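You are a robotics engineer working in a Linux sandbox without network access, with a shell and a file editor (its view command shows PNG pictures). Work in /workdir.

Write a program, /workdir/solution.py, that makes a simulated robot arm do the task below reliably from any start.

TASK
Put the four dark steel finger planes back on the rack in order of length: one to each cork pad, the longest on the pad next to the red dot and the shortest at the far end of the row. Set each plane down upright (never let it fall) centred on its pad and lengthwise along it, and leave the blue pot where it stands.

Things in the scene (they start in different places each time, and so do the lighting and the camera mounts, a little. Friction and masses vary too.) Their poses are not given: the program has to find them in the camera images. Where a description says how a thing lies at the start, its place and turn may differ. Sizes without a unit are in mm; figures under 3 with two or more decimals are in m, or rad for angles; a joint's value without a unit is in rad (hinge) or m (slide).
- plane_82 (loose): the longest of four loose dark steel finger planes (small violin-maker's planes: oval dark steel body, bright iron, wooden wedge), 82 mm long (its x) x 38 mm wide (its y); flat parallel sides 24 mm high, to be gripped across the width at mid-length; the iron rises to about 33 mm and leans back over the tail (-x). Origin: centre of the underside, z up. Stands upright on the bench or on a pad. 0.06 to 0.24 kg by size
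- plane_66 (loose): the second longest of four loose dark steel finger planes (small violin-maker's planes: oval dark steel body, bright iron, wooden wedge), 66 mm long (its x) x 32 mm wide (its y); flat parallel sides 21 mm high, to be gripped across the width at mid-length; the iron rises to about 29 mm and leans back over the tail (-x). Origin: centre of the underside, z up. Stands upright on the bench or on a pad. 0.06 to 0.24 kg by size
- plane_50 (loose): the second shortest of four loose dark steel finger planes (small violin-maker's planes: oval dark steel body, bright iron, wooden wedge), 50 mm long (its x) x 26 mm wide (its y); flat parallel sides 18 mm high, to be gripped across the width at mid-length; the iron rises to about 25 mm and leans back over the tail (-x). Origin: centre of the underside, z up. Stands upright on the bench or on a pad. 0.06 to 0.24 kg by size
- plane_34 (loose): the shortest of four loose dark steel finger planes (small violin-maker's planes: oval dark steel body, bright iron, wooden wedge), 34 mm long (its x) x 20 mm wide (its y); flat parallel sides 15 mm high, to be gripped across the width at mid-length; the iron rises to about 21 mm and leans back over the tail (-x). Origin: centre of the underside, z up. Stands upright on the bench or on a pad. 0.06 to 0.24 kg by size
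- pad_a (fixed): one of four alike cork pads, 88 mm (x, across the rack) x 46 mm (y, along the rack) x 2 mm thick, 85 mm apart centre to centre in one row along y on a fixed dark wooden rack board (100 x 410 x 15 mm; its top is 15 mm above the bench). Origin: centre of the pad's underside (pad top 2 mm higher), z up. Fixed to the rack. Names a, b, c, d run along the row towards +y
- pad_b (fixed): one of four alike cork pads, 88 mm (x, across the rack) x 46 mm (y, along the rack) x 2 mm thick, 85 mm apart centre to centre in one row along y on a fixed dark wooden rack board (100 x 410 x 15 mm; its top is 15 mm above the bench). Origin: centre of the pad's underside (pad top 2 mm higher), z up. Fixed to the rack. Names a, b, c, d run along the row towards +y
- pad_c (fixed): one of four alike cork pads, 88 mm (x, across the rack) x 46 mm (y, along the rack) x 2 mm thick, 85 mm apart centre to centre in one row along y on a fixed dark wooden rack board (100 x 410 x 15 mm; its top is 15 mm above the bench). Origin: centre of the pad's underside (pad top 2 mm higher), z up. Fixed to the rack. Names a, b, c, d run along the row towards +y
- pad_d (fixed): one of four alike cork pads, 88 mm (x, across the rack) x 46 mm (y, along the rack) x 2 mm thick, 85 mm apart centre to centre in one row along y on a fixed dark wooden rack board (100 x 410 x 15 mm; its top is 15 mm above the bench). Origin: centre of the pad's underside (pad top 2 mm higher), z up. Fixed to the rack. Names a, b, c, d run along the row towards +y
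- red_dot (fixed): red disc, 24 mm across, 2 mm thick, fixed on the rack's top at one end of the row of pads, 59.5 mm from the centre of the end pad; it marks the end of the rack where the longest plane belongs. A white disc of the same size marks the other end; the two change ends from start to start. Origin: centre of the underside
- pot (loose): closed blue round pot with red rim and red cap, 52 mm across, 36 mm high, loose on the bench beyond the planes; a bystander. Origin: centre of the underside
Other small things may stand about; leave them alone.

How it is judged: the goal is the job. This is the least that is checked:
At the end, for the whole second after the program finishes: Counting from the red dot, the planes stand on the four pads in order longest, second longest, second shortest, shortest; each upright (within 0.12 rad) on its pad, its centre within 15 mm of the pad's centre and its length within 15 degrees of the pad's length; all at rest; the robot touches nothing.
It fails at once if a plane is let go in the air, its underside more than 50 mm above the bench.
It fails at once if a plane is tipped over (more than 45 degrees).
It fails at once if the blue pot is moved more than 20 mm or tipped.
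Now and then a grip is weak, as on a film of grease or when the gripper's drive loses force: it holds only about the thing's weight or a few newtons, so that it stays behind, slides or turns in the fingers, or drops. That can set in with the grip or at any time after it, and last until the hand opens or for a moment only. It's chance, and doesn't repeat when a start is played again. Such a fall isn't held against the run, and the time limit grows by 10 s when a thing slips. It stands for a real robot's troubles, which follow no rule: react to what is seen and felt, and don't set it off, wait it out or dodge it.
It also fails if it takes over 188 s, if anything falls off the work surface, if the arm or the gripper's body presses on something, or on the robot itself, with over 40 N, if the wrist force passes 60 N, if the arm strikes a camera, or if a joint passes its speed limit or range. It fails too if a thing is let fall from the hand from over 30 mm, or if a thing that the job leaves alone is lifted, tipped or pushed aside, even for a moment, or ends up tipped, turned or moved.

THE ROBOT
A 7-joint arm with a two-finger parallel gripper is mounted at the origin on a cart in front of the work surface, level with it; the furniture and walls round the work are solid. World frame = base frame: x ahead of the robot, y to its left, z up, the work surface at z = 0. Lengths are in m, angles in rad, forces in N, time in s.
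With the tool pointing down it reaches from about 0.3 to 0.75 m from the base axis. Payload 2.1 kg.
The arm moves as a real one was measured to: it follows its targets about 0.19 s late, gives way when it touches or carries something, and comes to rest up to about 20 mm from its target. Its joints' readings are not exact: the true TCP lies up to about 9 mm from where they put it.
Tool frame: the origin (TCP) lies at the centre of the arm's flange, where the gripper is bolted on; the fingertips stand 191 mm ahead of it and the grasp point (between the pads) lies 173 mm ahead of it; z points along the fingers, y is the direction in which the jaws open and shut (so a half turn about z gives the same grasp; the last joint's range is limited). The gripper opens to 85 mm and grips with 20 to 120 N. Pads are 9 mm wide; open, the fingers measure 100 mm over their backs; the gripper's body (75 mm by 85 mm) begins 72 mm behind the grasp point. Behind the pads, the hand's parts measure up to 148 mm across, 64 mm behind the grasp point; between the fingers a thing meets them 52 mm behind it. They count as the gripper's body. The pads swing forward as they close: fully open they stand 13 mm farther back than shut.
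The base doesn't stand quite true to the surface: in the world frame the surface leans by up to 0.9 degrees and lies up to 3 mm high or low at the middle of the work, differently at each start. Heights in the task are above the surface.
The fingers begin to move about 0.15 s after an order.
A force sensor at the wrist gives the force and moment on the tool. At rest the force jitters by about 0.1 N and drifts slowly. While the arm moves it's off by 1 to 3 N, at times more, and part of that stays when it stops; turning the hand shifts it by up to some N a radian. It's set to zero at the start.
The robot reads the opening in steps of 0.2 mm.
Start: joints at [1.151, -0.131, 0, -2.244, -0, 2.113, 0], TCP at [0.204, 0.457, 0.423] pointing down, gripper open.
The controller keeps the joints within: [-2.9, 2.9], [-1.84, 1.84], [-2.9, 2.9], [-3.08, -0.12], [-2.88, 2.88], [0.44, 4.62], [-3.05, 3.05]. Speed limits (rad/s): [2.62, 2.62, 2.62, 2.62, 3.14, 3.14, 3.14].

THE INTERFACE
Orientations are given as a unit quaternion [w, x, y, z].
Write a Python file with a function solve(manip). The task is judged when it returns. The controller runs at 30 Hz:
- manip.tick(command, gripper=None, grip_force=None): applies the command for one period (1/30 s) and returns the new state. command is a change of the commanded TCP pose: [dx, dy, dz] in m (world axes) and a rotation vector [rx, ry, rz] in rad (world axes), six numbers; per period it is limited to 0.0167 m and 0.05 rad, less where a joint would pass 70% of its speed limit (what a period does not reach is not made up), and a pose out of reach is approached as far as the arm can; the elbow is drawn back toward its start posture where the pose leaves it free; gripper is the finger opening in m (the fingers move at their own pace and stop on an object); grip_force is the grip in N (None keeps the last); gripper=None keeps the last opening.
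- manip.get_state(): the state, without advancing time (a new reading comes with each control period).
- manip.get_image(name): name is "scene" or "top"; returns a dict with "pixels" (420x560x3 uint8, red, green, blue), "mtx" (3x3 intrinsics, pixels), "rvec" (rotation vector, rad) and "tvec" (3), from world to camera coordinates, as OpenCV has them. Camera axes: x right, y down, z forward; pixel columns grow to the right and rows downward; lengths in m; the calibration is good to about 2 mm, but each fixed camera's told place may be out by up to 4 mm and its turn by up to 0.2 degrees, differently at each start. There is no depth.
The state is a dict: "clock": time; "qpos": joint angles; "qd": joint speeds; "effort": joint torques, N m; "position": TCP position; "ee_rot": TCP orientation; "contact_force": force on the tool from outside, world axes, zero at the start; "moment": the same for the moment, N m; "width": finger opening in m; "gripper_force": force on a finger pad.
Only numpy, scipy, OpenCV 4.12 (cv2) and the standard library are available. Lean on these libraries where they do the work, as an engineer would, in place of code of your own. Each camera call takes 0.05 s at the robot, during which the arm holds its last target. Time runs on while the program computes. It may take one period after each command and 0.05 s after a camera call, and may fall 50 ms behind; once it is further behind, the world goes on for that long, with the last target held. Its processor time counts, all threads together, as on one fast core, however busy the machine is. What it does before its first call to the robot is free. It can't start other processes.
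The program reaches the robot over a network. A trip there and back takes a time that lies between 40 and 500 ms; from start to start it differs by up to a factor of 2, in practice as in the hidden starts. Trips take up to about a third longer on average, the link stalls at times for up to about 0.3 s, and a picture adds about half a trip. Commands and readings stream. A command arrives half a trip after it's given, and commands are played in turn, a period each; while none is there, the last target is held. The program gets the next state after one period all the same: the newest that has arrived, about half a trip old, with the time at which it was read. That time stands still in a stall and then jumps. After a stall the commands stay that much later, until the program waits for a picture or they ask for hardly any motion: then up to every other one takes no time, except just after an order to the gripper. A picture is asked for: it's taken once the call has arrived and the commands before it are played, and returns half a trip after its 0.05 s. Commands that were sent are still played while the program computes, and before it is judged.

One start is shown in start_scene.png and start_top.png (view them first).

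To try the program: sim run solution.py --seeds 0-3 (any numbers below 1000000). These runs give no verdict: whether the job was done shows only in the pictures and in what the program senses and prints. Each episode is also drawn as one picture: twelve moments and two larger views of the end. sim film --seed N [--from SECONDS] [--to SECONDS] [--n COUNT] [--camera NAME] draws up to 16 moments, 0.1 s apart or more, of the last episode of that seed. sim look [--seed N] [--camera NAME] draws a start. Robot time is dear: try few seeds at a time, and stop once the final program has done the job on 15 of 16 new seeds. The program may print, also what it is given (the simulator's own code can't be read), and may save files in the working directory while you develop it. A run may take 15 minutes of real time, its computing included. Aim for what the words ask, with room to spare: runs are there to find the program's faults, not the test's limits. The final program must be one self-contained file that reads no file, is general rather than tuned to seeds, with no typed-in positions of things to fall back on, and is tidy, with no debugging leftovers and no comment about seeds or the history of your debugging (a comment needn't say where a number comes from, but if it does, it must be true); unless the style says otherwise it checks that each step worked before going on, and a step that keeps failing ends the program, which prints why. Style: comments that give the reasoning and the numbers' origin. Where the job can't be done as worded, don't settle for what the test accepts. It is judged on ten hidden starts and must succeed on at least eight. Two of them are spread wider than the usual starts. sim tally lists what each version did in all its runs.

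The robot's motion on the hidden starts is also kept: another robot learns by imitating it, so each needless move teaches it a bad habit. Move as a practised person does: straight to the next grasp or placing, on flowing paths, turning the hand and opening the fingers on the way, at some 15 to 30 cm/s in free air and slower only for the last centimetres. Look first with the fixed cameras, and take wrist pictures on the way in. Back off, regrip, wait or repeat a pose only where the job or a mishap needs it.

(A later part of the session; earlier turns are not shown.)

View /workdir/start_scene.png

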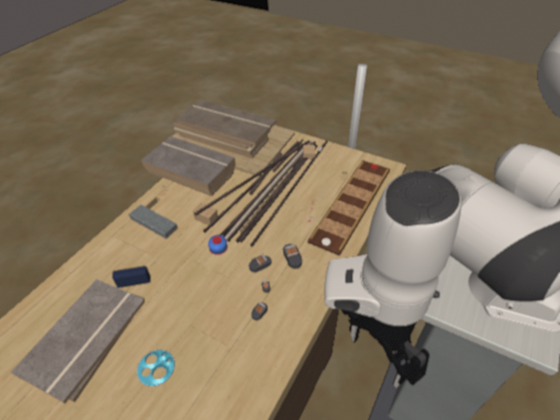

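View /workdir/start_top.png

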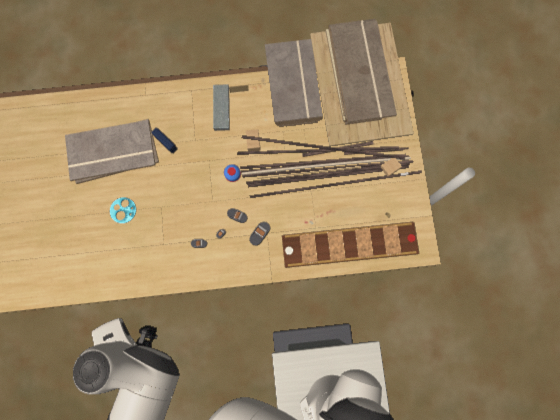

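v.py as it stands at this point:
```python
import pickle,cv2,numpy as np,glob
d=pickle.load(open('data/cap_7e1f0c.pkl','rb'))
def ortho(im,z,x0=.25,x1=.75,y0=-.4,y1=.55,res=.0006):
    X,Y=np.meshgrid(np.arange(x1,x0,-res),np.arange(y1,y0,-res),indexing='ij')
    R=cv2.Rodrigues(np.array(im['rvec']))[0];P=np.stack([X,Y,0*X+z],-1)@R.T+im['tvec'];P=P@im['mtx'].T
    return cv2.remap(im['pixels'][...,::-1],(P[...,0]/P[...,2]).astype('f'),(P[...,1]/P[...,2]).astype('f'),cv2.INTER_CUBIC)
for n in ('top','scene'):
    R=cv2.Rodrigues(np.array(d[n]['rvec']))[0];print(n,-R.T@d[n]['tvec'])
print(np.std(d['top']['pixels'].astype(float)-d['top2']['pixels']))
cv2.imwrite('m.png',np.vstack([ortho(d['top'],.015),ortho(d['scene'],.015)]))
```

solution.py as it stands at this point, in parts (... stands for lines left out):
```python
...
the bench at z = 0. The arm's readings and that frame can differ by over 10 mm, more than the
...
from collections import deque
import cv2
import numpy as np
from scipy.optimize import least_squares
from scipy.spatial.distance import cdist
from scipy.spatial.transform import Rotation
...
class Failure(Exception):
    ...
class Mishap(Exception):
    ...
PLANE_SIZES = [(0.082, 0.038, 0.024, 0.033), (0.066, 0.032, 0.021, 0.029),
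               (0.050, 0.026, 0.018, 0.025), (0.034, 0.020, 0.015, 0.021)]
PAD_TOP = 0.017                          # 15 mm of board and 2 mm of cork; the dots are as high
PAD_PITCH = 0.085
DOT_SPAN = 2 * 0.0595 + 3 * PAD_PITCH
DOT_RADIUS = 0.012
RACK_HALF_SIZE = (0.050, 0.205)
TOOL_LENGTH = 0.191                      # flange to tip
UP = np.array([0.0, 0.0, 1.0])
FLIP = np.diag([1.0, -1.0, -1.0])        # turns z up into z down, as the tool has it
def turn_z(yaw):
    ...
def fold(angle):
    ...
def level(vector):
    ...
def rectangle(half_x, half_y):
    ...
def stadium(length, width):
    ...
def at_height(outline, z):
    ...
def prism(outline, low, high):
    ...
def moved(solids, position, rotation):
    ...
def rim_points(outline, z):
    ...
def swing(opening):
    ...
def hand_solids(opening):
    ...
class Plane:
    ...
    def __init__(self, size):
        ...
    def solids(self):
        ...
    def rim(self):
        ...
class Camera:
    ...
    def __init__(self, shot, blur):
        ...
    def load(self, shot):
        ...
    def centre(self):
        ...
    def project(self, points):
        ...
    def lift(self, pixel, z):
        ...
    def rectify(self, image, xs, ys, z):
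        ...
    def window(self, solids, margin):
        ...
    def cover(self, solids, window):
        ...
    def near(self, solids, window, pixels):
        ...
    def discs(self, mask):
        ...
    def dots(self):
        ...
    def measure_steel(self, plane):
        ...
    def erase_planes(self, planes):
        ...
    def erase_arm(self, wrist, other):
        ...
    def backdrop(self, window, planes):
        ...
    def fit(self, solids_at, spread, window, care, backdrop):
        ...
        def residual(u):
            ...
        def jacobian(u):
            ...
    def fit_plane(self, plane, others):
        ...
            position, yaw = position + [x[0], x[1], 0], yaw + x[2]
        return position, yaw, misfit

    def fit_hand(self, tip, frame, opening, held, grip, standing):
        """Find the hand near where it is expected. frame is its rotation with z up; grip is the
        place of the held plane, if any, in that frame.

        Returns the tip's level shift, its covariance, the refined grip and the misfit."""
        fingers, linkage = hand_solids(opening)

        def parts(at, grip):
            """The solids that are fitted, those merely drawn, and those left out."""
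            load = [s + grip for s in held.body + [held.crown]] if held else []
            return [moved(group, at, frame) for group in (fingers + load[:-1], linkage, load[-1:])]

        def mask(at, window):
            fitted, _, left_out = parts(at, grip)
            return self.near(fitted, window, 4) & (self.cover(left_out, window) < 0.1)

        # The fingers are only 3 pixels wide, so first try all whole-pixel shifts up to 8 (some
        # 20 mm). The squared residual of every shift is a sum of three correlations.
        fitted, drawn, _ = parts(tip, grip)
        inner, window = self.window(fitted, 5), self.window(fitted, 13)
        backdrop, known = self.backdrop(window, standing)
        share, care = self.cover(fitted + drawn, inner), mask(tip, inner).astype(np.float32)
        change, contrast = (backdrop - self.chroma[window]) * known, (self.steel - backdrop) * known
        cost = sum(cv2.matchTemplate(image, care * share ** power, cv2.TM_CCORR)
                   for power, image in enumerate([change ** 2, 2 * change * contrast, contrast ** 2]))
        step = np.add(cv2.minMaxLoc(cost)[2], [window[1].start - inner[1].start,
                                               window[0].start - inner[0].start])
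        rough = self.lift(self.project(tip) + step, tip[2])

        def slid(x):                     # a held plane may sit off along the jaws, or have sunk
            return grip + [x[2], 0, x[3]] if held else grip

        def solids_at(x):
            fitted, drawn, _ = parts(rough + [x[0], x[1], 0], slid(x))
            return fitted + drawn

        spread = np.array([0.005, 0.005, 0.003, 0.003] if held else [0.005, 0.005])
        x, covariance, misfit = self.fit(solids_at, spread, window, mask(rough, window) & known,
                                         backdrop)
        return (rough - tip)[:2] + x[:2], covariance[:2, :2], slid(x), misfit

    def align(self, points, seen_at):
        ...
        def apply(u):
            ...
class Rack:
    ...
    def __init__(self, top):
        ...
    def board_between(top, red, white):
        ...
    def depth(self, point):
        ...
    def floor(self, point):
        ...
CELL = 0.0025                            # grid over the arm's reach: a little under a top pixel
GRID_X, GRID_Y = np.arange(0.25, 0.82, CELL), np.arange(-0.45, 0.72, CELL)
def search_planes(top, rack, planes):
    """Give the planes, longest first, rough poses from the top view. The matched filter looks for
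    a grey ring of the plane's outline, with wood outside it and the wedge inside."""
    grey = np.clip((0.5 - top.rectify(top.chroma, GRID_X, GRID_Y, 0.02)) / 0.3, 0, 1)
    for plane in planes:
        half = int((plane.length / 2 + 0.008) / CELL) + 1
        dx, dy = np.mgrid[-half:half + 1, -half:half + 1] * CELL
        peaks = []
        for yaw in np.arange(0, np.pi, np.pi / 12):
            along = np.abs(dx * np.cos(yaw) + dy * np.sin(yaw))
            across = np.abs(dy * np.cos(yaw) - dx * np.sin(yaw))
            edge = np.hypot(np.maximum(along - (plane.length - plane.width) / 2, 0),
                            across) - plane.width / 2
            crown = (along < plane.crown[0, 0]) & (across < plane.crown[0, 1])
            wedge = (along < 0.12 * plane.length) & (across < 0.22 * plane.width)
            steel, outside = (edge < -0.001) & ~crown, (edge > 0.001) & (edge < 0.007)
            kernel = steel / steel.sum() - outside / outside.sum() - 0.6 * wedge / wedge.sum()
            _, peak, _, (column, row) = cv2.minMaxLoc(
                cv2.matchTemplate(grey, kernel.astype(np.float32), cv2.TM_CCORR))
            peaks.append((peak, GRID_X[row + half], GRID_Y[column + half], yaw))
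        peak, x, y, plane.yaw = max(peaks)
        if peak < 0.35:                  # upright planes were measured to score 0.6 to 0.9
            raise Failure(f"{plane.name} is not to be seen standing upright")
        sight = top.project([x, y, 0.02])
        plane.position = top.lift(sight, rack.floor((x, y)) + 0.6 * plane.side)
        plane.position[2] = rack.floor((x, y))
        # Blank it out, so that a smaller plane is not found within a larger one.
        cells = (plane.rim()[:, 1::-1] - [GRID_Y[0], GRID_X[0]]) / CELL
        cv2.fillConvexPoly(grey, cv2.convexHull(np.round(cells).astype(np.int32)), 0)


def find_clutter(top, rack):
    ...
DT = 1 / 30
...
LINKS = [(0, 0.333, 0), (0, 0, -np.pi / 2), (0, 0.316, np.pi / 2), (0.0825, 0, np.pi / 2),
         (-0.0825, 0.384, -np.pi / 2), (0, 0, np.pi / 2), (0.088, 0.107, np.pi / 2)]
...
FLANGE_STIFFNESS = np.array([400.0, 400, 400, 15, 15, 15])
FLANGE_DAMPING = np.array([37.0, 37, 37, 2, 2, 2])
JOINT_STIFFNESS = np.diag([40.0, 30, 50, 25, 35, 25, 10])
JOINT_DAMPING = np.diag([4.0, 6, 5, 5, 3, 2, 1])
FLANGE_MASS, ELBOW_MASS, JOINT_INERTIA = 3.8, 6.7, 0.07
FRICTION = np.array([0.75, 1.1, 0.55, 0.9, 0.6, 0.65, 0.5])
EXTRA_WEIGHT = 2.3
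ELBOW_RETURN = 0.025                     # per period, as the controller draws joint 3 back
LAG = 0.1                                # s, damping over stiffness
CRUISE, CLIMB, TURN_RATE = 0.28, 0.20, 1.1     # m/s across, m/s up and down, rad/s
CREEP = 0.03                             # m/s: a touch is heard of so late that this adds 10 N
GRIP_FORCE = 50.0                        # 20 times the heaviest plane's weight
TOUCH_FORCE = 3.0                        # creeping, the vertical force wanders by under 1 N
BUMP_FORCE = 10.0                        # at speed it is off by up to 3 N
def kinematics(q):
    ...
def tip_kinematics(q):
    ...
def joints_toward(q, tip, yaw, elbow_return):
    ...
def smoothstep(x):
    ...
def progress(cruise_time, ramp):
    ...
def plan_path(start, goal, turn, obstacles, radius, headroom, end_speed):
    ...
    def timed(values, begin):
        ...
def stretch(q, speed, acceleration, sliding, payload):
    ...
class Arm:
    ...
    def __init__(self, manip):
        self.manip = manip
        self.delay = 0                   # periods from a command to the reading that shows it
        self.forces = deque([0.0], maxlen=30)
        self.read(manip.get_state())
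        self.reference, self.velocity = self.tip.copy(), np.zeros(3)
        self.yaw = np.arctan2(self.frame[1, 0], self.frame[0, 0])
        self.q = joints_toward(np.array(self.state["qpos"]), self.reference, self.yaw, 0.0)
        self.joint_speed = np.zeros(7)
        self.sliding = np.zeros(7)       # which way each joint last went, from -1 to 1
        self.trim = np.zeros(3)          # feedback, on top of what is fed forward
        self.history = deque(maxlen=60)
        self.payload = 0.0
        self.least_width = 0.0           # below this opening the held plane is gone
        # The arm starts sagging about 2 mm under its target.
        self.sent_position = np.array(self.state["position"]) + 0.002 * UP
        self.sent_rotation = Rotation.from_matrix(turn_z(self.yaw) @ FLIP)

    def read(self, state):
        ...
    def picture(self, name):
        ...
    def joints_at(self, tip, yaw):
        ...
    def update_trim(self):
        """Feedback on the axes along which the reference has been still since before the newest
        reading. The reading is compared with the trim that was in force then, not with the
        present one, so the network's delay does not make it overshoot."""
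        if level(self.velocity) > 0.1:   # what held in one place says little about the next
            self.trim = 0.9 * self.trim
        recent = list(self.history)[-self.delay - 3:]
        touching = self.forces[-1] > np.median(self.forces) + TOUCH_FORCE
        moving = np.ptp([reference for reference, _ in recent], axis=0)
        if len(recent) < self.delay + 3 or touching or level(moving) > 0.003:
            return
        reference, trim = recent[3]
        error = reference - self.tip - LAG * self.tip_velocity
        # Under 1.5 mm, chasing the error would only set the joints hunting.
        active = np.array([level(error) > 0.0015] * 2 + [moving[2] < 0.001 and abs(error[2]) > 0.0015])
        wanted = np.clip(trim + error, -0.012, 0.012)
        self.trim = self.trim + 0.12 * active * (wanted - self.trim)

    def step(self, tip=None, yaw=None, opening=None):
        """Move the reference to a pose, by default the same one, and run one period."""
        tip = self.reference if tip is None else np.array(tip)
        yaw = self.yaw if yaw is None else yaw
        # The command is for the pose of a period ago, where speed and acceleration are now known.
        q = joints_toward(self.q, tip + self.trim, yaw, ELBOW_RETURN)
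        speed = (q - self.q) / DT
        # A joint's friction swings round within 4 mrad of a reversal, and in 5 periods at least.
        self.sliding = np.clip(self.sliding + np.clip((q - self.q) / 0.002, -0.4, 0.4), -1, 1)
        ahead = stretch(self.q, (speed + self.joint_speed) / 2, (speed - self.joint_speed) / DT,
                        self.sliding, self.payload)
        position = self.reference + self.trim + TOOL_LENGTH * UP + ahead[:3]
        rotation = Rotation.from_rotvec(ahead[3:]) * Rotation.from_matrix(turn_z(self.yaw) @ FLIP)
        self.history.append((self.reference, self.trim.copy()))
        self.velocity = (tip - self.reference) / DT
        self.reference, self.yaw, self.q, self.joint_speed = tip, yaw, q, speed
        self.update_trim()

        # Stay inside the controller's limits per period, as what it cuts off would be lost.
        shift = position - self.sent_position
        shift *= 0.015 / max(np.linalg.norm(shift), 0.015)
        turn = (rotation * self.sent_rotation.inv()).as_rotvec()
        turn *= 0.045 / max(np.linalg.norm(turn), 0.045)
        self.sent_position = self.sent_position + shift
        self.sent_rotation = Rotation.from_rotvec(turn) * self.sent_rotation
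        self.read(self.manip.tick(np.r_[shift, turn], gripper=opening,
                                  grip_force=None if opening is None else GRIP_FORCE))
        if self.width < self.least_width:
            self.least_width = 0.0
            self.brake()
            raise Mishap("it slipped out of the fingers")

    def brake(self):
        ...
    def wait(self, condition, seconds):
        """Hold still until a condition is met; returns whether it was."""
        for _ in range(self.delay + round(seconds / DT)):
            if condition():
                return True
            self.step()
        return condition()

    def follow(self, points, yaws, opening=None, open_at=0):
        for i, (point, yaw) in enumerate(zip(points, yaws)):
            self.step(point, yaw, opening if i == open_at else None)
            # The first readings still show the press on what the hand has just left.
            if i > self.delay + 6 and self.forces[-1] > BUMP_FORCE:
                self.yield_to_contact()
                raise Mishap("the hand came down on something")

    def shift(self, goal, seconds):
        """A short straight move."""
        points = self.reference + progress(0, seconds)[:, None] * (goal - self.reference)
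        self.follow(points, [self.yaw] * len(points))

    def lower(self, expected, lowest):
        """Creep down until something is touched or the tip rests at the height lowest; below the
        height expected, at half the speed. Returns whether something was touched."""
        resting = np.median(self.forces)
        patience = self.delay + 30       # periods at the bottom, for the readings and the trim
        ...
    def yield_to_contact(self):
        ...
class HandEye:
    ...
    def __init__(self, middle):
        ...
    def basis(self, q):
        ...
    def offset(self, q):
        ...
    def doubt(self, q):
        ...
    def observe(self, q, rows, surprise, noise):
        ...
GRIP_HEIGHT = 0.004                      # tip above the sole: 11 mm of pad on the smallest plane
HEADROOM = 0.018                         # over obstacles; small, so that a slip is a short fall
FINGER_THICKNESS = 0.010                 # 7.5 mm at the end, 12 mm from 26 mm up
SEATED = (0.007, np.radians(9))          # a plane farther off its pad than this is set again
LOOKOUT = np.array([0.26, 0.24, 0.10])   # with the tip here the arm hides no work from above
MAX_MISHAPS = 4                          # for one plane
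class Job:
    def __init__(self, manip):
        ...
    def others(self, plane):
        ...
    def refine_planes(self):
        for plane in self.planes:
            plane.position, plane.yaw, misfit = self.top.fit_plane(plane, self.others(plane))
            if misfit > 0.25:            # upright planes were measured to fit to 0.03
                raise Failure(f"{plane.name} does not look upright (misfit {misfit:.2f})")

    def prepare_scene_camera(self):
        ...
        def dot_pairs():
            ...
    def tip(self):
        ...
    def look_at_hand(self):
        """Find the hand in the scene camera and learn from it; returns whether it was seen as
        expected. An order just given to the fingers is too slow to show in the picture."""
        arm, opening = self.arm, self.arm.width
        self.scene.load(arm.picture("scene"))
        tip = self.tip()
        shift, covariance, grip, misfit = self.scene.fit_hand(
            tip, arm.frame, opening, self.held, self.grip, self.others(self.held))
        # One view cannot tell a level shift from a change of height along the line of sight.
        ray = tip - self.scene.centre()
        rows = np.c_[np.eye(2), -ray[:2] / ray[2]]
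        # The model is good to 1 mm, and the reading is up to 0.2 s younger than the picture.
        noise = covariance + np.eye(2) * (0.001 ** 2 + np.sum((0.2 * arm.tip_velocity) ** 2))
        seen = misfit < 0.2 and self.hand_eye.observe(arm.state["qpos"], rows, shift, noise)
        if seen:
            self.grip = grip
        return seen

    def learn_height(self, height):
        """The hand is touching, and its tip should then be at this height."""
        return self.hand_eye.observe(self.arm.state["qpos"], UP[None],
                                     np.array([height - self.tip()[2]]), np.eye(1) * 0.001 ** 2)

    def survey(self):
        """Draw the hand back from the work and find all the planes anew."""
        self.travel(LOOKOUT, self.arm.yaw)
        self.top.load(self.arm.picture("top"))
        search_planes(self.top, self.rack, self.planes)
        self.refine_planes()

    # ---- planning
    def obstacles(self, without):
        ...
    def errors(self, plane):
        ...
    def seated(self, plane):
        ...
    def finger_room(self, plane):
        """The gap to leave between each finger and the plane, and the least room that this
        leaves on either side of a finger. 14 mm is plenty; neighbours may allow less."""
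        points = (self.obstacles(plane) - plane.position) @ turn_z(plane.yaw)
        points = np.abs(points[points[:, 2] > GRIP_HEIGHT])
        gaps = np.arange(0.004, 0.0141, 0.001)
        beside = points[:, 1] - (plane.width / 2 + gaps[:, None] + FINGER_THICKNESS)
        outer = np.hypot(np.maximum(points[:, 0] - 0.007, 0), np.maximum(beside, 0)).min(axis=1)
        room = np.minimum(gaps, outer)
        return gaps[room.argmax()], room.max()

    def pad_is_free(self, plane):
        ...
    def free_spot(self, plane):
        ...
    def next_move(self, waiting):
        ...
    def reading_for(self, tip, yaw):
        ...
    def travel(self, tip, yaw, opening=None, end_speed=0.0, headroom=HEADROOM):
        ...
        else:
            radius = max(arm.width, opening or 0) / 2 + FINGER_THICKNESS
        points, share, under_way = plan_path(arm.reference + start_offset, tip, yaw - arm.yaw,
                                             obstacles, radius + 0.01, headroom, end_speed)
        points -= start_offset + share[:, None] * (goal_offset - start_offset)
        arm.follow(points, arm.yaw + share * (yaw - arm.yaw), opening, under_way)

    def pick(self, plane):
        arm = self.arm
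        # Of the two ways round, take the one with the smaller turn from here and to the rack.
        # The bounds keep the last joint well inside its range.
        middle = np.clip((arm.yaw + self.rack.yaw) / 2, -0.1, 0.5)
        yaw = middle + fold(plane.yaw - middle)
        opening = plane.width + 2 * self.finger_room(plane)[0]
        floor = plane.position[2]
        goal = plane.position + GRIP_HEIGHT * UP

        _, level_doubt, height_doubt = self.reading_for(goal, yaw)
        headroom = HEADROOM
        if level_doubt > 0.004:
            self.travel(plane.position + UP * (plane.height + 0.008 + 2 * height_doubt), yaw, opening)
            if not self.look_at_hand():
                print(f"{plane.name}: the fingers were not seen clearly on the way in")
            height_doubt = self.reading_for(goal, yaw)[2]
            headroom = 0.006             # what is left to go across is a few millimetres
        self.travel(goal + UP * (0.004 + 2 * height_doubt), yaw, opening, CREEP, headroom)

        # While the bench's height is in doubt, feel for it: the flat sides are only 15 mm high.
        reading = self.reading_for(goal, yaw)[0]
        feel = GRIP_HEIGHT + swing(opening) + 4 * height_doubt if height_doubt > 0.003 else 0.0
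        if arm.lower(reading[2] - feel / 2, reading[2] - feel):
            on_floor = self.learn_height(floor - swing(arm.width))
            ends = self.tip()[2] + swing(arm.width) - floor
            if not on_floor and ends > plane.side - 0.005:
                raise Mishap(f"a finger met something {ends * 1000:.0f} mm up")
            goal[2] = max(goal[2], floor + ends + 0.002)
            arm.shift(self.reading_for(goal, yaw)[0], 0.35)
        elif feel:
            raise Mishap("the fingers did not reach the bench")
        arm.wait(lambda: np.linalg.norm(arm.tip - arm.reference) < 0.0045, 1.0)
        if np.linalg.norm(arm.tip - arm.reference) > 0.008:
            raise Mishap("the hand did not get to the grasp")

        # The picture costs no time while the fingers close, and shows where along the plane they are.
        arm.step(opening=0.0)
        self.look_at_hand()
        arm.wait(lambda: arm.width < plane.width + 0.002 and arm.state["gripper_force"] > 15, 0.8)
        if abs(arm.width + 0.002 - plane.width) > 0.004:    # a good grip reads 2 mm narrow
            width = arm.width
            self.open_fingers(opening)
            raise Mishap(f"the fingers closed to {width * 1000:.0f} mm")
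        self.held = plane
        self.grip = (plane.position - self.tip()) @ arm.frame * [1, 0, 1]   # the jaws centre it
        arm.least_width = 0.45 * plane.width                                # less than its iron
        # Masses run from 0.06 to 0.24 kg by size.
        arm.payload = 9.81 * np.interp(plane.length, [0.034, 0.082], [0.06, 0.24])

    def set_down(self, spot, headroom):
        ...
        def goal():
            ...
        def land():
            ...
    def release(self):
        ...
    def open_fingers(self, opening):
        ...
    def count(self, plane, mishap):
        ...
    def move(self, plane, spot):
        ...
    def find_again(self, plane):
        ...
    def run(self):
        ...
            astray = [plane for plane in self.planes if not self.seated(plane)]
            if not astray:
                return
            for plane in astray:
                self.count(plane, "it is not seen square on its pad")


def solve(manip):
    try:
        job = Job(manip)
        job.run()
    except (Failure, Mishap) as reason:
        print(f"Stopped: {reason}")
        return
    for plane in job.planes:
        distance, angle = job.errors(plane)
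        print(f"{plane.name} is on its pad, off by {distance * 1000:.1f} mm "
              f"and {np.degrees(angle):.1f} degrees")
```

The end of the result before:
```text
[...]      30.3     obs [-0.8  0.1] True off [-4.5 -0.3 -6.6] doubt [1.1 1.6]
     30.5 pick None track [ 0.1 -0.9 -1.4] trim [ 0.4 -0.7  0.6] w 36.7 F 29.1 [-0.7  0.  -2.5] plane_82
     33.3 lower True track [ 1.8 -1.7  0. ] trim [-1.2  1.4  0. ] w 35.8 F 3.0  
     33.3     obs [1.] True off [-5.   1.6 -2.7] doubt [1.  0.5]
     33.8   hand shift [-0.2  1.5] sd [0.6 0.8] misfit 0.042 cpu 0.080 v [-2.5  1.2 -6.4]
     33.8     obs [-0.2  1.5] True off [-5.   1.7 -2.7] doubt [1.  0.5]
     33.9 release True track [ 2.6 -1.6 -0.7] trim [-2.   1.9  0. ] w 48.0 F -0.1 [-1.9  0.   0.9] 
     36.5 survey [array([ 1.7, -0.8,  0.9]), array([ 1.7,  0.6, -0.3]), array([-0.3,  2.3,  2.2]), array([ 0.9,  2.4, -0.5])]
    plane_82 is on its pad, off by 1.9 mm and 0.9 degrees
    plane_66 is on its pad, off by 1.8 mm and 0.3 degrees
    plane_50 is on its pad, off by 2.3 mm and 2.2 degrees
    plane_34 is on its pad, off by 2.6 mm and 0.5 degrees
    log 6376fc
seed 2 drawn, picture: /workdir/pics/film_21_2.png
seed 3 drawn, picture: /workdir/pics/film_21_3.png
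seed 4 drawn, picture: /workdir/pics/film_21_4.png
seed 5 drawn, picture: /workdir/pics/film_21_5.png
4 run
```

```bash
cd /workdir; cat > t7.py <<'E'
import pickle,glob,numpy as np,cv2,solution as S
from scipy.optimize import least_squares
np.set_printoptions(precision=1,suppress=True,linewidth=200)
def plane(L,pos=None,yaw=0):
    p=S.Plane([s for s in S.PLANE_SIZES if s[0]==L][0]);p.position=pos;p.yaw=yaw;return p
V=[]
for f in sorted(glob.glob('data/run_*')):
    for h in pickle.load(open(f,'rb'))['hand']:
        c=S.Camera.__new__(S.Camera);c.matrix,c.rotation,c.shift,c.steel,c.gain,c.empty,c.chroma,c.colour=h['cam'];c.blur=1.1
        h['c']=c;h['held']=h['held'] and plane(h['held']);h['st']=[plane(*a) for a in h['st']];h['tip']=h['tip']+[*h['shift'],0];V.append(h)
def mk(x):
    def hand_solids(opening):
        hp,tb,hb,wb,ky,kh,kw,cy,ch,cs,lh,lw,bh,dw,ki,ci,chs,bw,ly=x
        back=S.swing(opening)*1000;a=opening*500+dw;c=cy+(a-25)*cs*.1;z=ch+(a-25)*chs*.1
        fingers=[[(a,0,4.5),(a+7.5,0,4.5),(a+7.5,52,hp),(a,52,hp)],[(a+7,hb-6,wb),(a+tb,hb,wb),(a+tb,64,wb),(a+7,64,wb)]]
        link=[[(a+ki,kh,kw),(a+ky,kh,kw),(c,z,kw),(c-ci,z,kw)],[(a+1,lh,lw),(a+14,lh,lw),(ly+12,117-back,lw),(ly,117-back,lw)],[(0,bh-back,bw),(35,bh-back,bw),(42,170,36),(0,170,36)]]
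        return [[np.array([(s*x,side*y,z+back) for y,z,x in part for s in (1,-1)])/1000 for part in g for side in (1,-1)] for g in (fingers,link)]
    return hand_solids
def scene(h):
    F,Lk=S.hand_solids(h['w']);ld=[s+h['grip'] for s in h['held'].body+[h['held'].crown]] if h['held'] else []
    return [S.moved(g,h['tip'],h['frame']) for g in (F+ld[:-1],Lk,ld[-1:])]
def refit():
    o=[]
    for h in V:
        r=h['c'].fit_hand(h['tip'],h['frame'],h['w'],h['held'],h['grip'],h['st']);h['tip']=h['tip']+[*r[0],0];h['grip']=r[2];h['m']=r[3];o.append(r[3])
    print('misfit',np.percentile(o,[50,90,100])*100,'grip z',np.percentile([h['grip'][2]*1e3 for h in V if h['held']],[10,50,90]))
def show():
    out=[]
    for h in sorted(V,key=lambda h:-h['m'])[:24]:
        c=h['c'];u=c.project(h['tip']+[0,0,.02]).astype(int);w=np.s_[u[1]-25:u[1]+25,u[0]-25:u[0]+25];f,d,l=scene(h)
        b,k=c.backdrop(w,h['st']);a=c.cover(f+d,w);care=c.near(f,w,4)&(c.cover(l,w)<.1)&k;r=(c.chroma[w]-b-a*(c.steel-b))*120+128
        out.append(np.vstack([c.colour[w][...,::-1]/c.gain,np.dstack([r,r,r*np.where(care,1,.6)])]))
    cv2.imwrite('m.png',cv2.resize(np.clip(np.vstack([np.hstack(out[i:i+8]) for i in (0,8,16)]),0,255).astype('uint8'),None,fx=4.5,fy=4.5,interpolation=0))
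if __name__=='__main__':
  x0=np.array([7.5,12,26,9,30,66,12,69,128,0,60,12,109,0,10,12,0,18,7.]);x=x0.copy();S.hand_solids=mk(x);refit()
  for it in range(3):
    P=[]
    for h in V:
        c=h['c'];f,d,l=scene(h);w=c.window(f,8);b,k=c.backdrop(w,h['st']);P.append((w,b,c.near(f,w,5)&(c.cover(l,w)<.1)&k))
    def res(z):
        S.hand_solids=mk(z);o=[]
        for h,(w,b,care) in zip(V,P):
            c=h['c'];f,d,l=scene(h);o.append((b+c.cover(f+d,w)*(c.steel-b)-c.chroma[w])[care])
        return np.concatenate(o+[.03*(z-x0)])
    r=least_squares(res,x,lambda z:np.array([res(z+s)-res(z-s) for s in np.eye(len(z))]).T/2,loss='soft_l1',f_scale=.25,max_nfev=8);x=r.x;print(x,np.std(r.fun).round(3));S.hand_solids=mk(x);refit()
  show()
E
python3 t7.py
```

View /workdir/m.png

```text
misfit [ 3.7  7.1 12.4] grip z [-6.4 -2.7  0.2]
[  5.   12.2  26.8   8.5  29.3  65.   11.   74.  130.4  -0.9  63.9  12.6  94.7   0.3  15.3  17.5   6.1  11.4   4.9] 0.13
misfit [ 3.5  6.  12.2] grip z [-6.3 -2.8  0.2]
[  4.9  12.3  27.    8.3  29.3  64.8  10.7  77.8 139.   -2.2  64.2  12.5  94.1   0.3  15.3  19.1   9.1  10.9   4.8] 0.129
misfit [ 3.5  5.9 12.3] grip z [-6.3 -3.1 -0. ]
[  4.9  12.3  27.    8.3  29.3  64.8  10.7  77.8 139.   -2.2  64.2  12.5  94.1   0.3  15.3  19.1   9.1  10.9   4.8] 0.129
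misfit [ 3.5  5.8 12.3] grip z [-6.3 -3.1 -0. ]
```

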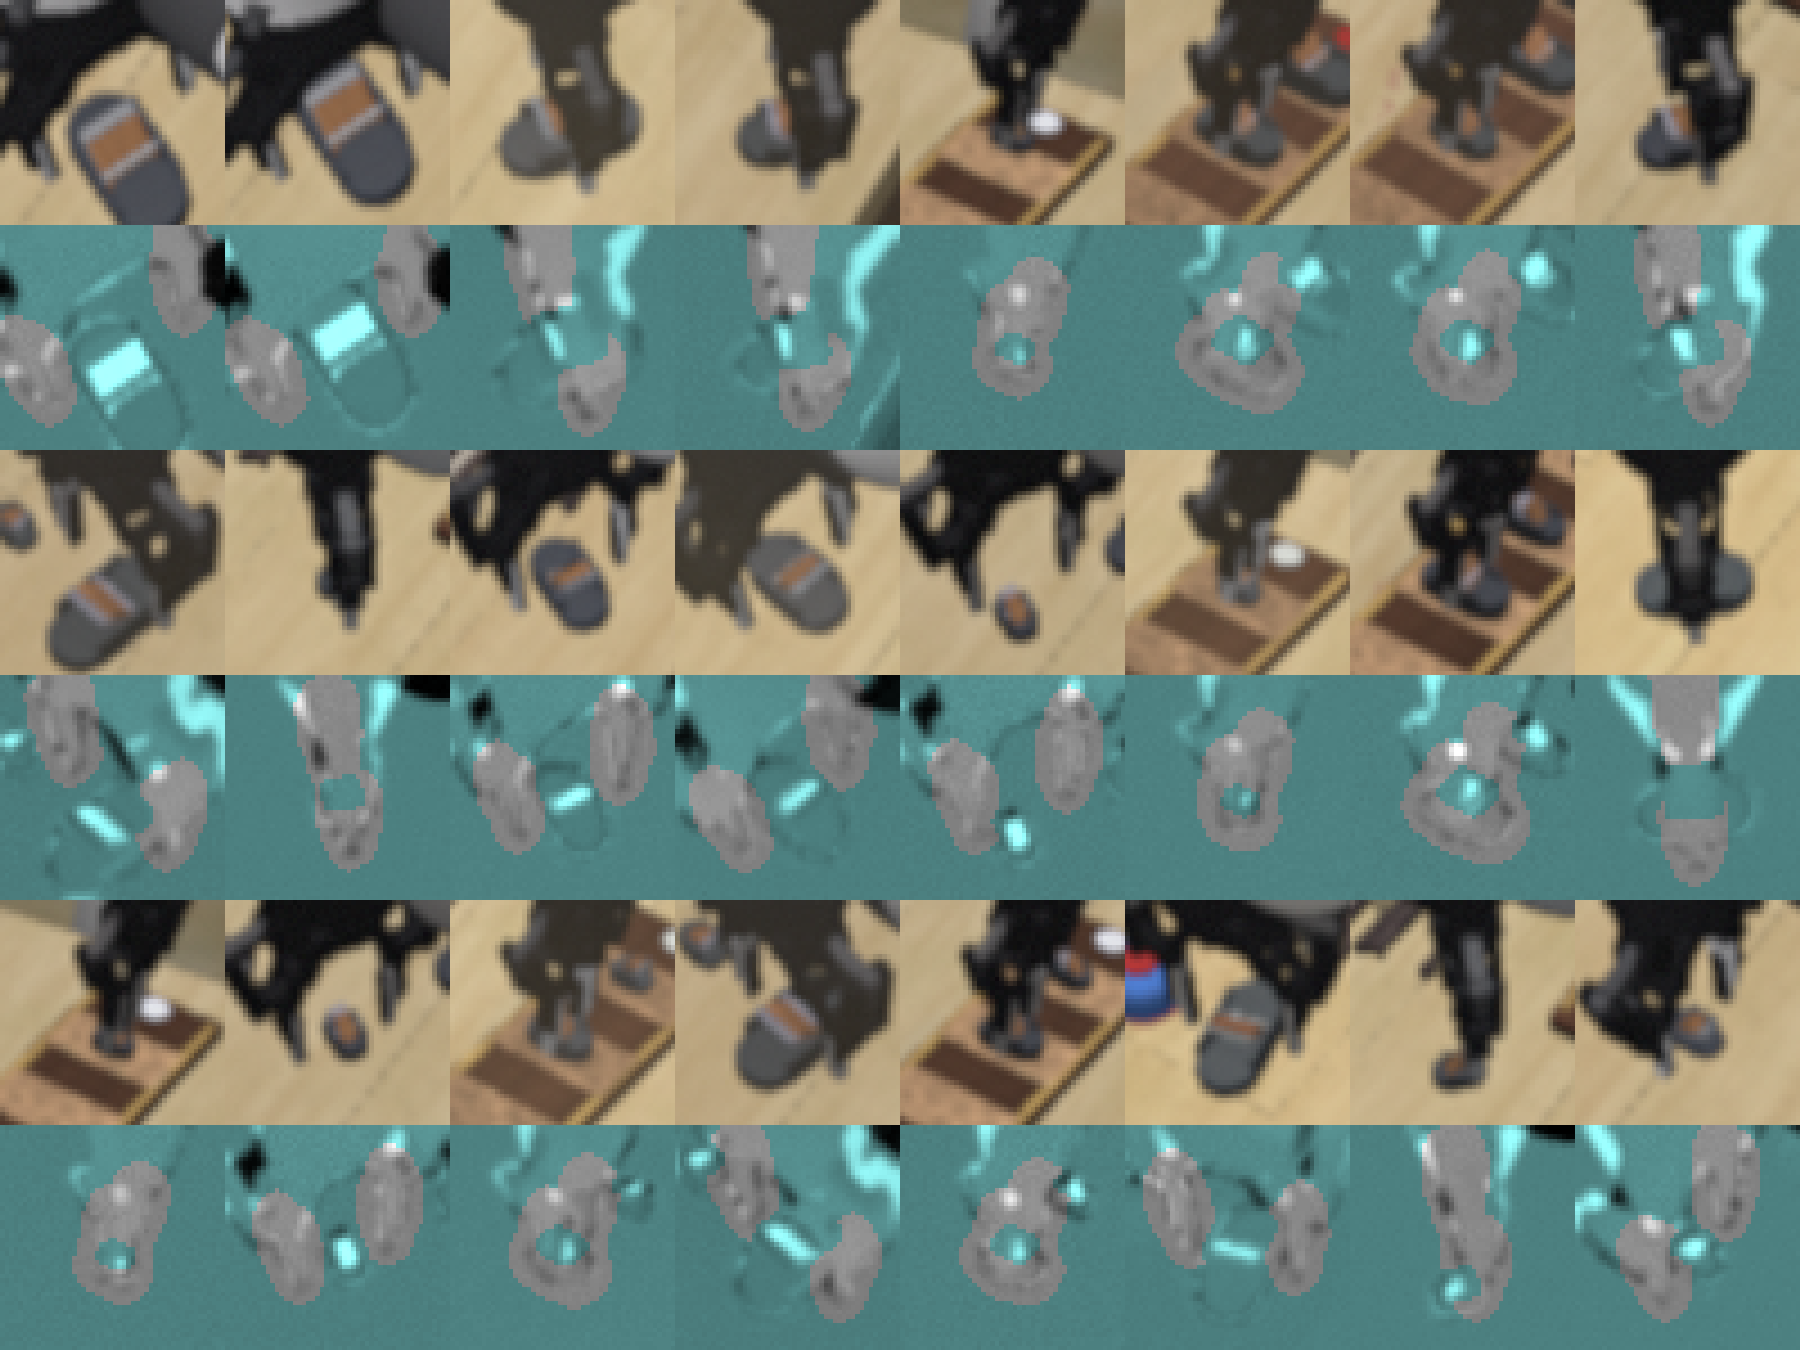

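```bash
cd /workdir; python3 - <<'E'
s=open('solution.py').read()
def rep(a,b):
    global s
    assert s.count(a)==1,(s.count(a),a)
    s=s.replace(a,b)
# search
rep("""    grey = np.clip((0.5 - top.rectify(top.chroma, GRID_X, GRID_Y, 0.02)) / 0.3, 0, 1)
""","""    chroma = top.rectify(top.chroma, GRID_X, GRID_Y, 0.02)
    grey = np.clip((0.5 - chroma) / 0.3, 0, 1) * (chroma > -0.5)     # below that, things are blue
""")
rep("0.6 * wedge / wedge.sum()","0.3 * wedge / wedge.sum()")
# hand fit
rep("Returns the tip's level shift, its covariance, the refined grip and the misfit.","Returns the tip's level shift, its covariance, the fitted grip and the misfit.")
rep("[0.005, 0.005, 0.003, 0.003] if held","[0.005, 0.005, 0.003, 0.002] if held")
rep("""        seen = misfit < 0.2 and self.hand_eye.observe(arm.state["qpos"], rows, shift, noise)
        if seen:
            self.grip = grip
""","""        # Good fits were measured to have misfits of up to 0.13.
        seen = misfit < 0.25 and self.hand_eye.observe(arm.state["qpos"], rows, shift, noise)
        if seen and self.held:
            self.grip[0] = grip[0]       # its height is better known by touch
""")
# arm
rep("""        self.least_width = 0.0           # below this opening the held plane is gone
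""","""        self.least_width = 0.0           # a smaller opening means that the load has slipped
""")
rep("""        if self.width < self.least_width:
            self.least_width = 0.0
            self.brake()
            raise Mishap("it slipped out of the fingers")
""","""        if self.width < self.least_width:
            self.least_width = 0.0
            self.brake()
            raise Mishap("it slipped in the fingers")
""")
rep("""        recent = list(self.history)[-self.delay - 3:]
""","""        recent = list(self.history)[-self.delay - 6:]
""")
rep("""        if len(recent) < self.delay + 3 or touching or level(moving) > 0.003:
            return
        reference, trim = recent[3]
""","""        if len(recent) < self.delay + 6 or touching or level(moving) > 0.004:
            return
        reference, trim = recent[4]
""")
rep("""    def follow(self, points, yaws, opening=None, open_at=0):
        for i, (point, yaw) in enumerate(zip(points, yaws)):
            self.step(point, yaw, opening if i == open_at else None)
""","""    def follow(self, points, yaws, opening=None, open_at=0):
        \"\"\"Run along a path given per period, and order an opening at one of its points.\"\"\"
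        # Near full reach the joints move fast. The controller drops what would take over 70% of
        # a speed limit, so slow the path to about half.
        q, slowing = self.q, 1.0
        for point, yaw in zip(points[4::5], yaws[4::5]):
            q, before = joints_toward(q, point, yaw, 5 * ELBOW_RETURN), q
            slowing = max(slowing, np.max(np.abs(q - before) / (5 * DT) / (0.52 * SPEED_LIMITS)))
        times = np.linspace(0, len(points) - 1, round(len(points) * slowing))
        path = make_interp_spline(np.arange(len(points)), np.c_[points, yaws], k=3)(times)
        for i, (*point, yaw) in enumerate(path):
            self.step(point, yaw, opening if i == int(open_at * slowing) else None)
""")
rep("from scipy.optimize","from scipy.interpolate import make_interp_spline\nfrom scipy.optimize")
rep("LAG = 0.1 ","SPEED_LIMITS = np.array([2.62] * 4 + [3.14] * 3)\nLAG = 0.1 ")
# job
rep("""        room = np.minimum(gaps, outer)
        return gaps[room.argmax()], room.max()
""","""        room = np.minimum(gaps, outer)
        # With no room at all, as after a fall against the rack, at least keep clear of the plane.
        return gaps[room.argmax()] if room.max() > 0.002 else 0.010, room.max()
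""")
rep("""    def survey(self):
        \"\"\"Draw the hand back from the work and find all the planes anew.\"\"\"
        self.travel(LOOKOUT, self.arm.yaw)
""","""    def survey(self, headroom=HEADROOM):
        \"\"\"Draw the hand back from the work and find all the planes anew.\"\"\"
        self.travel(LOOKOUT, self.arm.yaw, headroom=headroom)
""")
rep("if misfit > 0.25:            # upright planes were measured to fit to 0.03","if misfit > 0.3:             # upright planes were measured to fit to about 0.03")
a=s.index("    def pick(self");b=s.index("def solve(")
s=s[:a]+'''    def reach_for(self, plane, opening):
        """Bring the open fingers down on either side of the plane's middle."""
        arm, floor = self.arm, plane.position[2]
        # Of the two ways round, take the one with less turning from here and on to the rack.
        # The bounds keep the last joint well inside its range.
        middle = np.clip((arm.yaw + self.rack.yaw) / 2, -0.1, 0.5)
        yaw = middle + fold(plane.yaw - middle)
        goal = plane.position + GRIP_HEIGHT * UP

        _, level_doubt, height_doubt = self.reading_for(goal, yaw)
        headroom = HEADROOM
        if level_doubt > 0.004:          # too much for the gaps beside the fingers: look first
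            self.travel(plane.position + UP * (plane.height + 0.008 + 2 * height_doubt), yaw, opening)
            if not self.look_at_hand():
                print(f"{plane.name}: the fingers were not seen clearly on the way in")
            height_doubt = self.reading_for(goal, yaw)[2]
            headroom = 0.006             # what is left to go across is a few millimetres
        self.travel(goal + UP * (0.004 + 2 * height_doubt), yaw, opening, CREEP, headroom)

        # While the bench's height is in doubt, feel for it: the flat sides may be only 15 mm high.
        height = self.reading_for(goal, yaw)[0][2]
        feel = GRIP_HEIGHT + swing(opening) + 4 * height_doubt if height_doubt > 0.003 else 0.0
        if arm.lower(height - feel / 2, height - feel):
            on_floor = self.learn_height(floor - swing(arm.width))
            ends = self.tip()[2] + swing(arm.width)
            # A plane that has fallen against the rack may be gripped with a finger on the board.
            on_board = ends < PAD_TOP + 0.003 and self.rack.depth(goal) > -opening / 2 - 0.01
            if not on_floor and not on_board and ends > floor + plane.side - 0.005:
                self.look_at_hand()
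                raise Mishap(f"a finger met something {(ends - floor) * 1000:.0f} mm up")
            goal[2] = max(goal[2], ends + 0.002)     # the fingers swing down as they close
            arm.shift(self.reading_for(goal, yaw)[0], 0.35)
        elif feel:
            raise Mishap("the fingers did not reach the bench")
        arm.wait(lambda: np.linalg.norm(arm.tip - arm.reference) < 0.0045, 1.0)
        if np.linalg.norm(arm.tip - arm.reference) > 0.008:
            raise Mishap("the hand did not get to the grasp")

    def pick(self, plane):
        arm = self.arm
        opening = plane.width + 2 * self.finger_room(plane)[0]
        self.reach_for(plane, opening)
        # A picture costs no time while the fingers close, and shows where along the plane they are.
        arm.step(opening=0.0)
        self.look_at_hand()
        firm = arm.wait(lambda: arm.width < plane.width + 0.002
                        and arm.state["gripper_force"] > GRIP_FORCE / 4, 0.4)
        if not firm or arm.width < plane.width - 0.006:      # a good grip reads 2 to 4 mm narrow
            felt = f"{arm.width * 1000:.0f} mm with {arm.state['gripper_force']:.0f} N"
            self.open_fingers(opening)
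            raise Mishap(f"the fingers closed to {felt}")
        self.held = plane
        self.grip = (plane.position - self.tip()) @ arm.frame * [1, 0, 1]    # the jaws centre it
        arm.least_width = plane.width - 0.0065
        arm.payload = 9.81 * np.interp(plane.length, [0.034, 0.082], [0.06, 0.24])   # task's masses

    def set_down(self, spot, caution):
        """Carry the held plane to a spot and lower it until it stands, keeping higher by caution."""
        arm, yaw = self.arm, self.rack.yaw

        def goal():
            return spot - turn_z(yaw) @ self.grip

        def land():
            """Returns how far off centre the plane has come down."""
            reading, _, doubt = self.reading_for(goal(), yaw)
            if not arm.lower(reading[2] - 0.002, reading[2] - 0.012 - 4 * doubt):
                raise Mishap("it met nothing where it should stand")
            if not self.learn_height(goal()[2]):     # then it has slid or turned in the fingers
                self.grip[2] = spot[2] - self.tip()[2]
            return level(goal() - self.tip())

        # Unnoticed, it can slide down by nearly the height of its sides; leave room for that.
        headroom = max(HEADROOM, self.held.side + 0.002) + caution
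        _, level_doubt, height_doubt = self.reading_for(goal(), yaw)
        above = UP * (0.005 + 2 * height_doubt + caution)
        if level_doubt > 0.003:
            self.travel(goal() + above, yaw, headroom=headroom)
            if not self.look_at_hand():
                print(f"{self.held.name}: not seen clearly over its place")
            arm.shift(self.reading_for(goal() + above * 0.7, yaw)[0], 0.35)
        else:
            self.travel(goal() + above, yaw, end_speed=CREEP, headroom=headroom)
        # Only the touch tells how far along the camera's line of sight the hand is.
        if land() > 0.005:
            arm.shift(arm.reference + 0.005 * UP, 0.3)
            arm.shift(np.r_[self.reading_for(goal(), yaw)[0][:2], arm.reference[2]], 0.35)
            land()

    def release(self):
        """Let go of a plane that stands. The picture, taken while the fingers get going, shows
        where it has come to be; returns whether it was seen there."""
        arm, plane = self.arm, self.held
        opening = plane.width + 0.018
        arm.least_width, arm.payload = 0.0, 0.0
        arm.step(opening=opening)
        seen = self.look_at_hand()
        plane.position = self.tip() + arm.frame @ self.grip
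        plane.position[2], plane.yaw = self.rack.floor(plane.position), arm.yaw
        self.held = None
        self.open_fingers(opening)
        return seen

    def open_fingers(self, opening):
        self.arm.step(opening=opening)
        if not self.arm.wait(lambda: self.arm.width > opening - 0.008, 1.5):
            raise Failure("the fingers do not open")

    # ---- the job, and what to do about mishaps
    @staticmethod
    def count(plane, mishap):
        plane.mishaps += 1
        print(f"{plane.name}: {mishap}")
        if plane.mishaps > MAX_MISHAPS:
            raise Failure(f"{plane.name} went wrong {plane.mishaps} times, last because {mishap}")

    def move(self, plane, spot):
        """Pick a plane and set it down. It must never be let go in the air, so as long as it is
        in the fingers, a bump or a slip is answered by carrying on from higher up."""
        arm, caution = self.arm, 0.0
        self.pick(plane)
        while True:
            try:
                if caution:
                    arm.shift(arm.reference + 0.015 * UP, 0.4)
                self.set_down(spot, caution)
                break
            except Mishap as mishap:
                if arm.width < 0.45 * plane.width:   # narrower than any part of it
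                    raise Mishap("it is no longer in the fingers") from mishap
                self.count(plane, mishap)
                arm.least_width = arm.width - 0.004
                caution += 0.015
        if not self.release():
            print(f"{plane.name}: not seen clearly as it was let go")
            self.survey()

    def find_again(self, plane):
        """After a mishap. A plane that stayed behind is often in the scene camera's view from
        where the hand is; otherwise the hand has to make way for the top camera."""
        arm = self.arm
        self.held, arm.payload, arm.least_width = None, 0.0, 0.0
        arm.step(opening=max(arm.width, plane.width + 0.02))
        self.scene.load(arm.picture("scene"))
        position, yaw, misfit = self.scene.fit_plane(plane, self.others(plane))
        if misfit < 0.05:
            plane.position, plane.yaw = position, yaw
        else:
            self.survey(headroom=0.06)   # the plane may be anywhere under the hand

    def run(self):
        while True:
            while waiting := [plane for plane in self.planes if not self.seated(plane)]:
                plane, spot = self.next_move(waiting)
                try:
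                    self.move(plane, spot)
                    if spot is plane.pad and not self.seated(plane):
                        self.count(plane, "it stands off its pad's centre")
                except Mishap as mishap:
                    self.count(plane, mishap)
                    self.find_again(plane)
            self.survey()
            astray = [plane for plane in self.planes if not self.seated(plane)]
            if not astray:
                return
            for plane in astray:
                self.count(plane, "it is not seen square on its pad")


'''+s[b:]
open('solution.py','w').write(s)
E
cat > t8.py <<'E'
import pickle,glob,numpy as np,cv2,solution as S
np.set_printoptions(precision=2,suppress=True,linewidth=200)
d=pickle.load(open('data/cap_7e1f0c.pkl','rb'))
ims=[dict(d['top'],pixels=cv2.imread(f)[...,::-1]) for f in sorted(glob.glob('looks/*'))]+[pickle.load(open(f,'rb'))['top'] for f in glob.glob('data/cap*')]
ims+=[[p[1] for p in pickle.load(open(f,'rb'))['pics'] if p[0]=='top'][-1] for f in glob.glob('data/run*')]
mt=cv2.matchTemplate;maps=[]
def m2(*a):r=mt(*a);maps.append(r);return r
cv2.matchTemplate=m2;O=[]
for n,im in enumerate(ims):
  try:
    top=S.Camera(im,.62);rack=S.Rack(top);P=[S.Plane(s) for s in S.PLANE_SIZES];maps.clear();S.search_planes(top,rack,P);o=[]
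    for k in range(4):
        M=np.max(maps[12*k:12*k+12],0);_,p,_,l=cv2.minMaxLoc(M);cv2.circle(M,l,12,0,-1);o+=[p,M.max()]
    top.measure_steel(P[0]);top.erase_planes(P);ms=[]
    for p in P:p.position,p.yaw,m=top.fit_plane(p,[q for q in P if q is not p]);ms.append(m)
    gap=min(S.cdist(p.rim()[:,:2],q.rim()[:,:2]).min() for p in P for q in P if p is not q)
    O.append(o+[max(ms),gap*1e3,max(S.level(p.position) for p in P),min(-rack.depth(x) for p in P for x in p.rim())*1e3])
  except S.Failure as e:print(n,e)
O=np.array(O);print(len(O),'\n',O.min(0),'\n',np.median(O,0),'\n',O.max(0),'\n',np.sort(O[:54,-1])[:5]);print((O[:,0:8:2]-O[:,1:8:2]).min(0))
Pm=lambda i:i['mtx']@np.c_[cv2.Rodrigues(i['rvec'])[0],i['tvec']]
t=d['top']['pixels'];c=d['scene']['pixels']
ys,xs=np.nonzero((c[40:140,330:400].min(2)>150));k=ys.argmin();u2=(xs[ys<ys.min()+3].mean()+330,ys.min()+41.)
X=cv2.triangulatePoints(Pm(d['top']),Pm(d['scene']),np.array([488.,200]),np.array(u2));print('pole',X[:3].T/X[3])
E
python3 t8.py
```

```text
60 
 [  0.52   0.37   0.79   0.36   0.74   0.44   0.66   0.58   0.01  29.17   0.46 -49.95] 
 [ 0.79  0.46  0.86  0.39  0.88  0.53  0.82  0.66  0.02 45.28  0.7  72.98] 
 [  0.92   0.57   0.96   0.44   0.97   0.64   0.99   0.72   0.59  96.97   0.77 236.9 ] 
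 [31.94 33.26 35.04 38.65 41.93]
[0.09 0.38 0.22 0.  ]
pole [[ 0.56 -0.4   0.29]]
```

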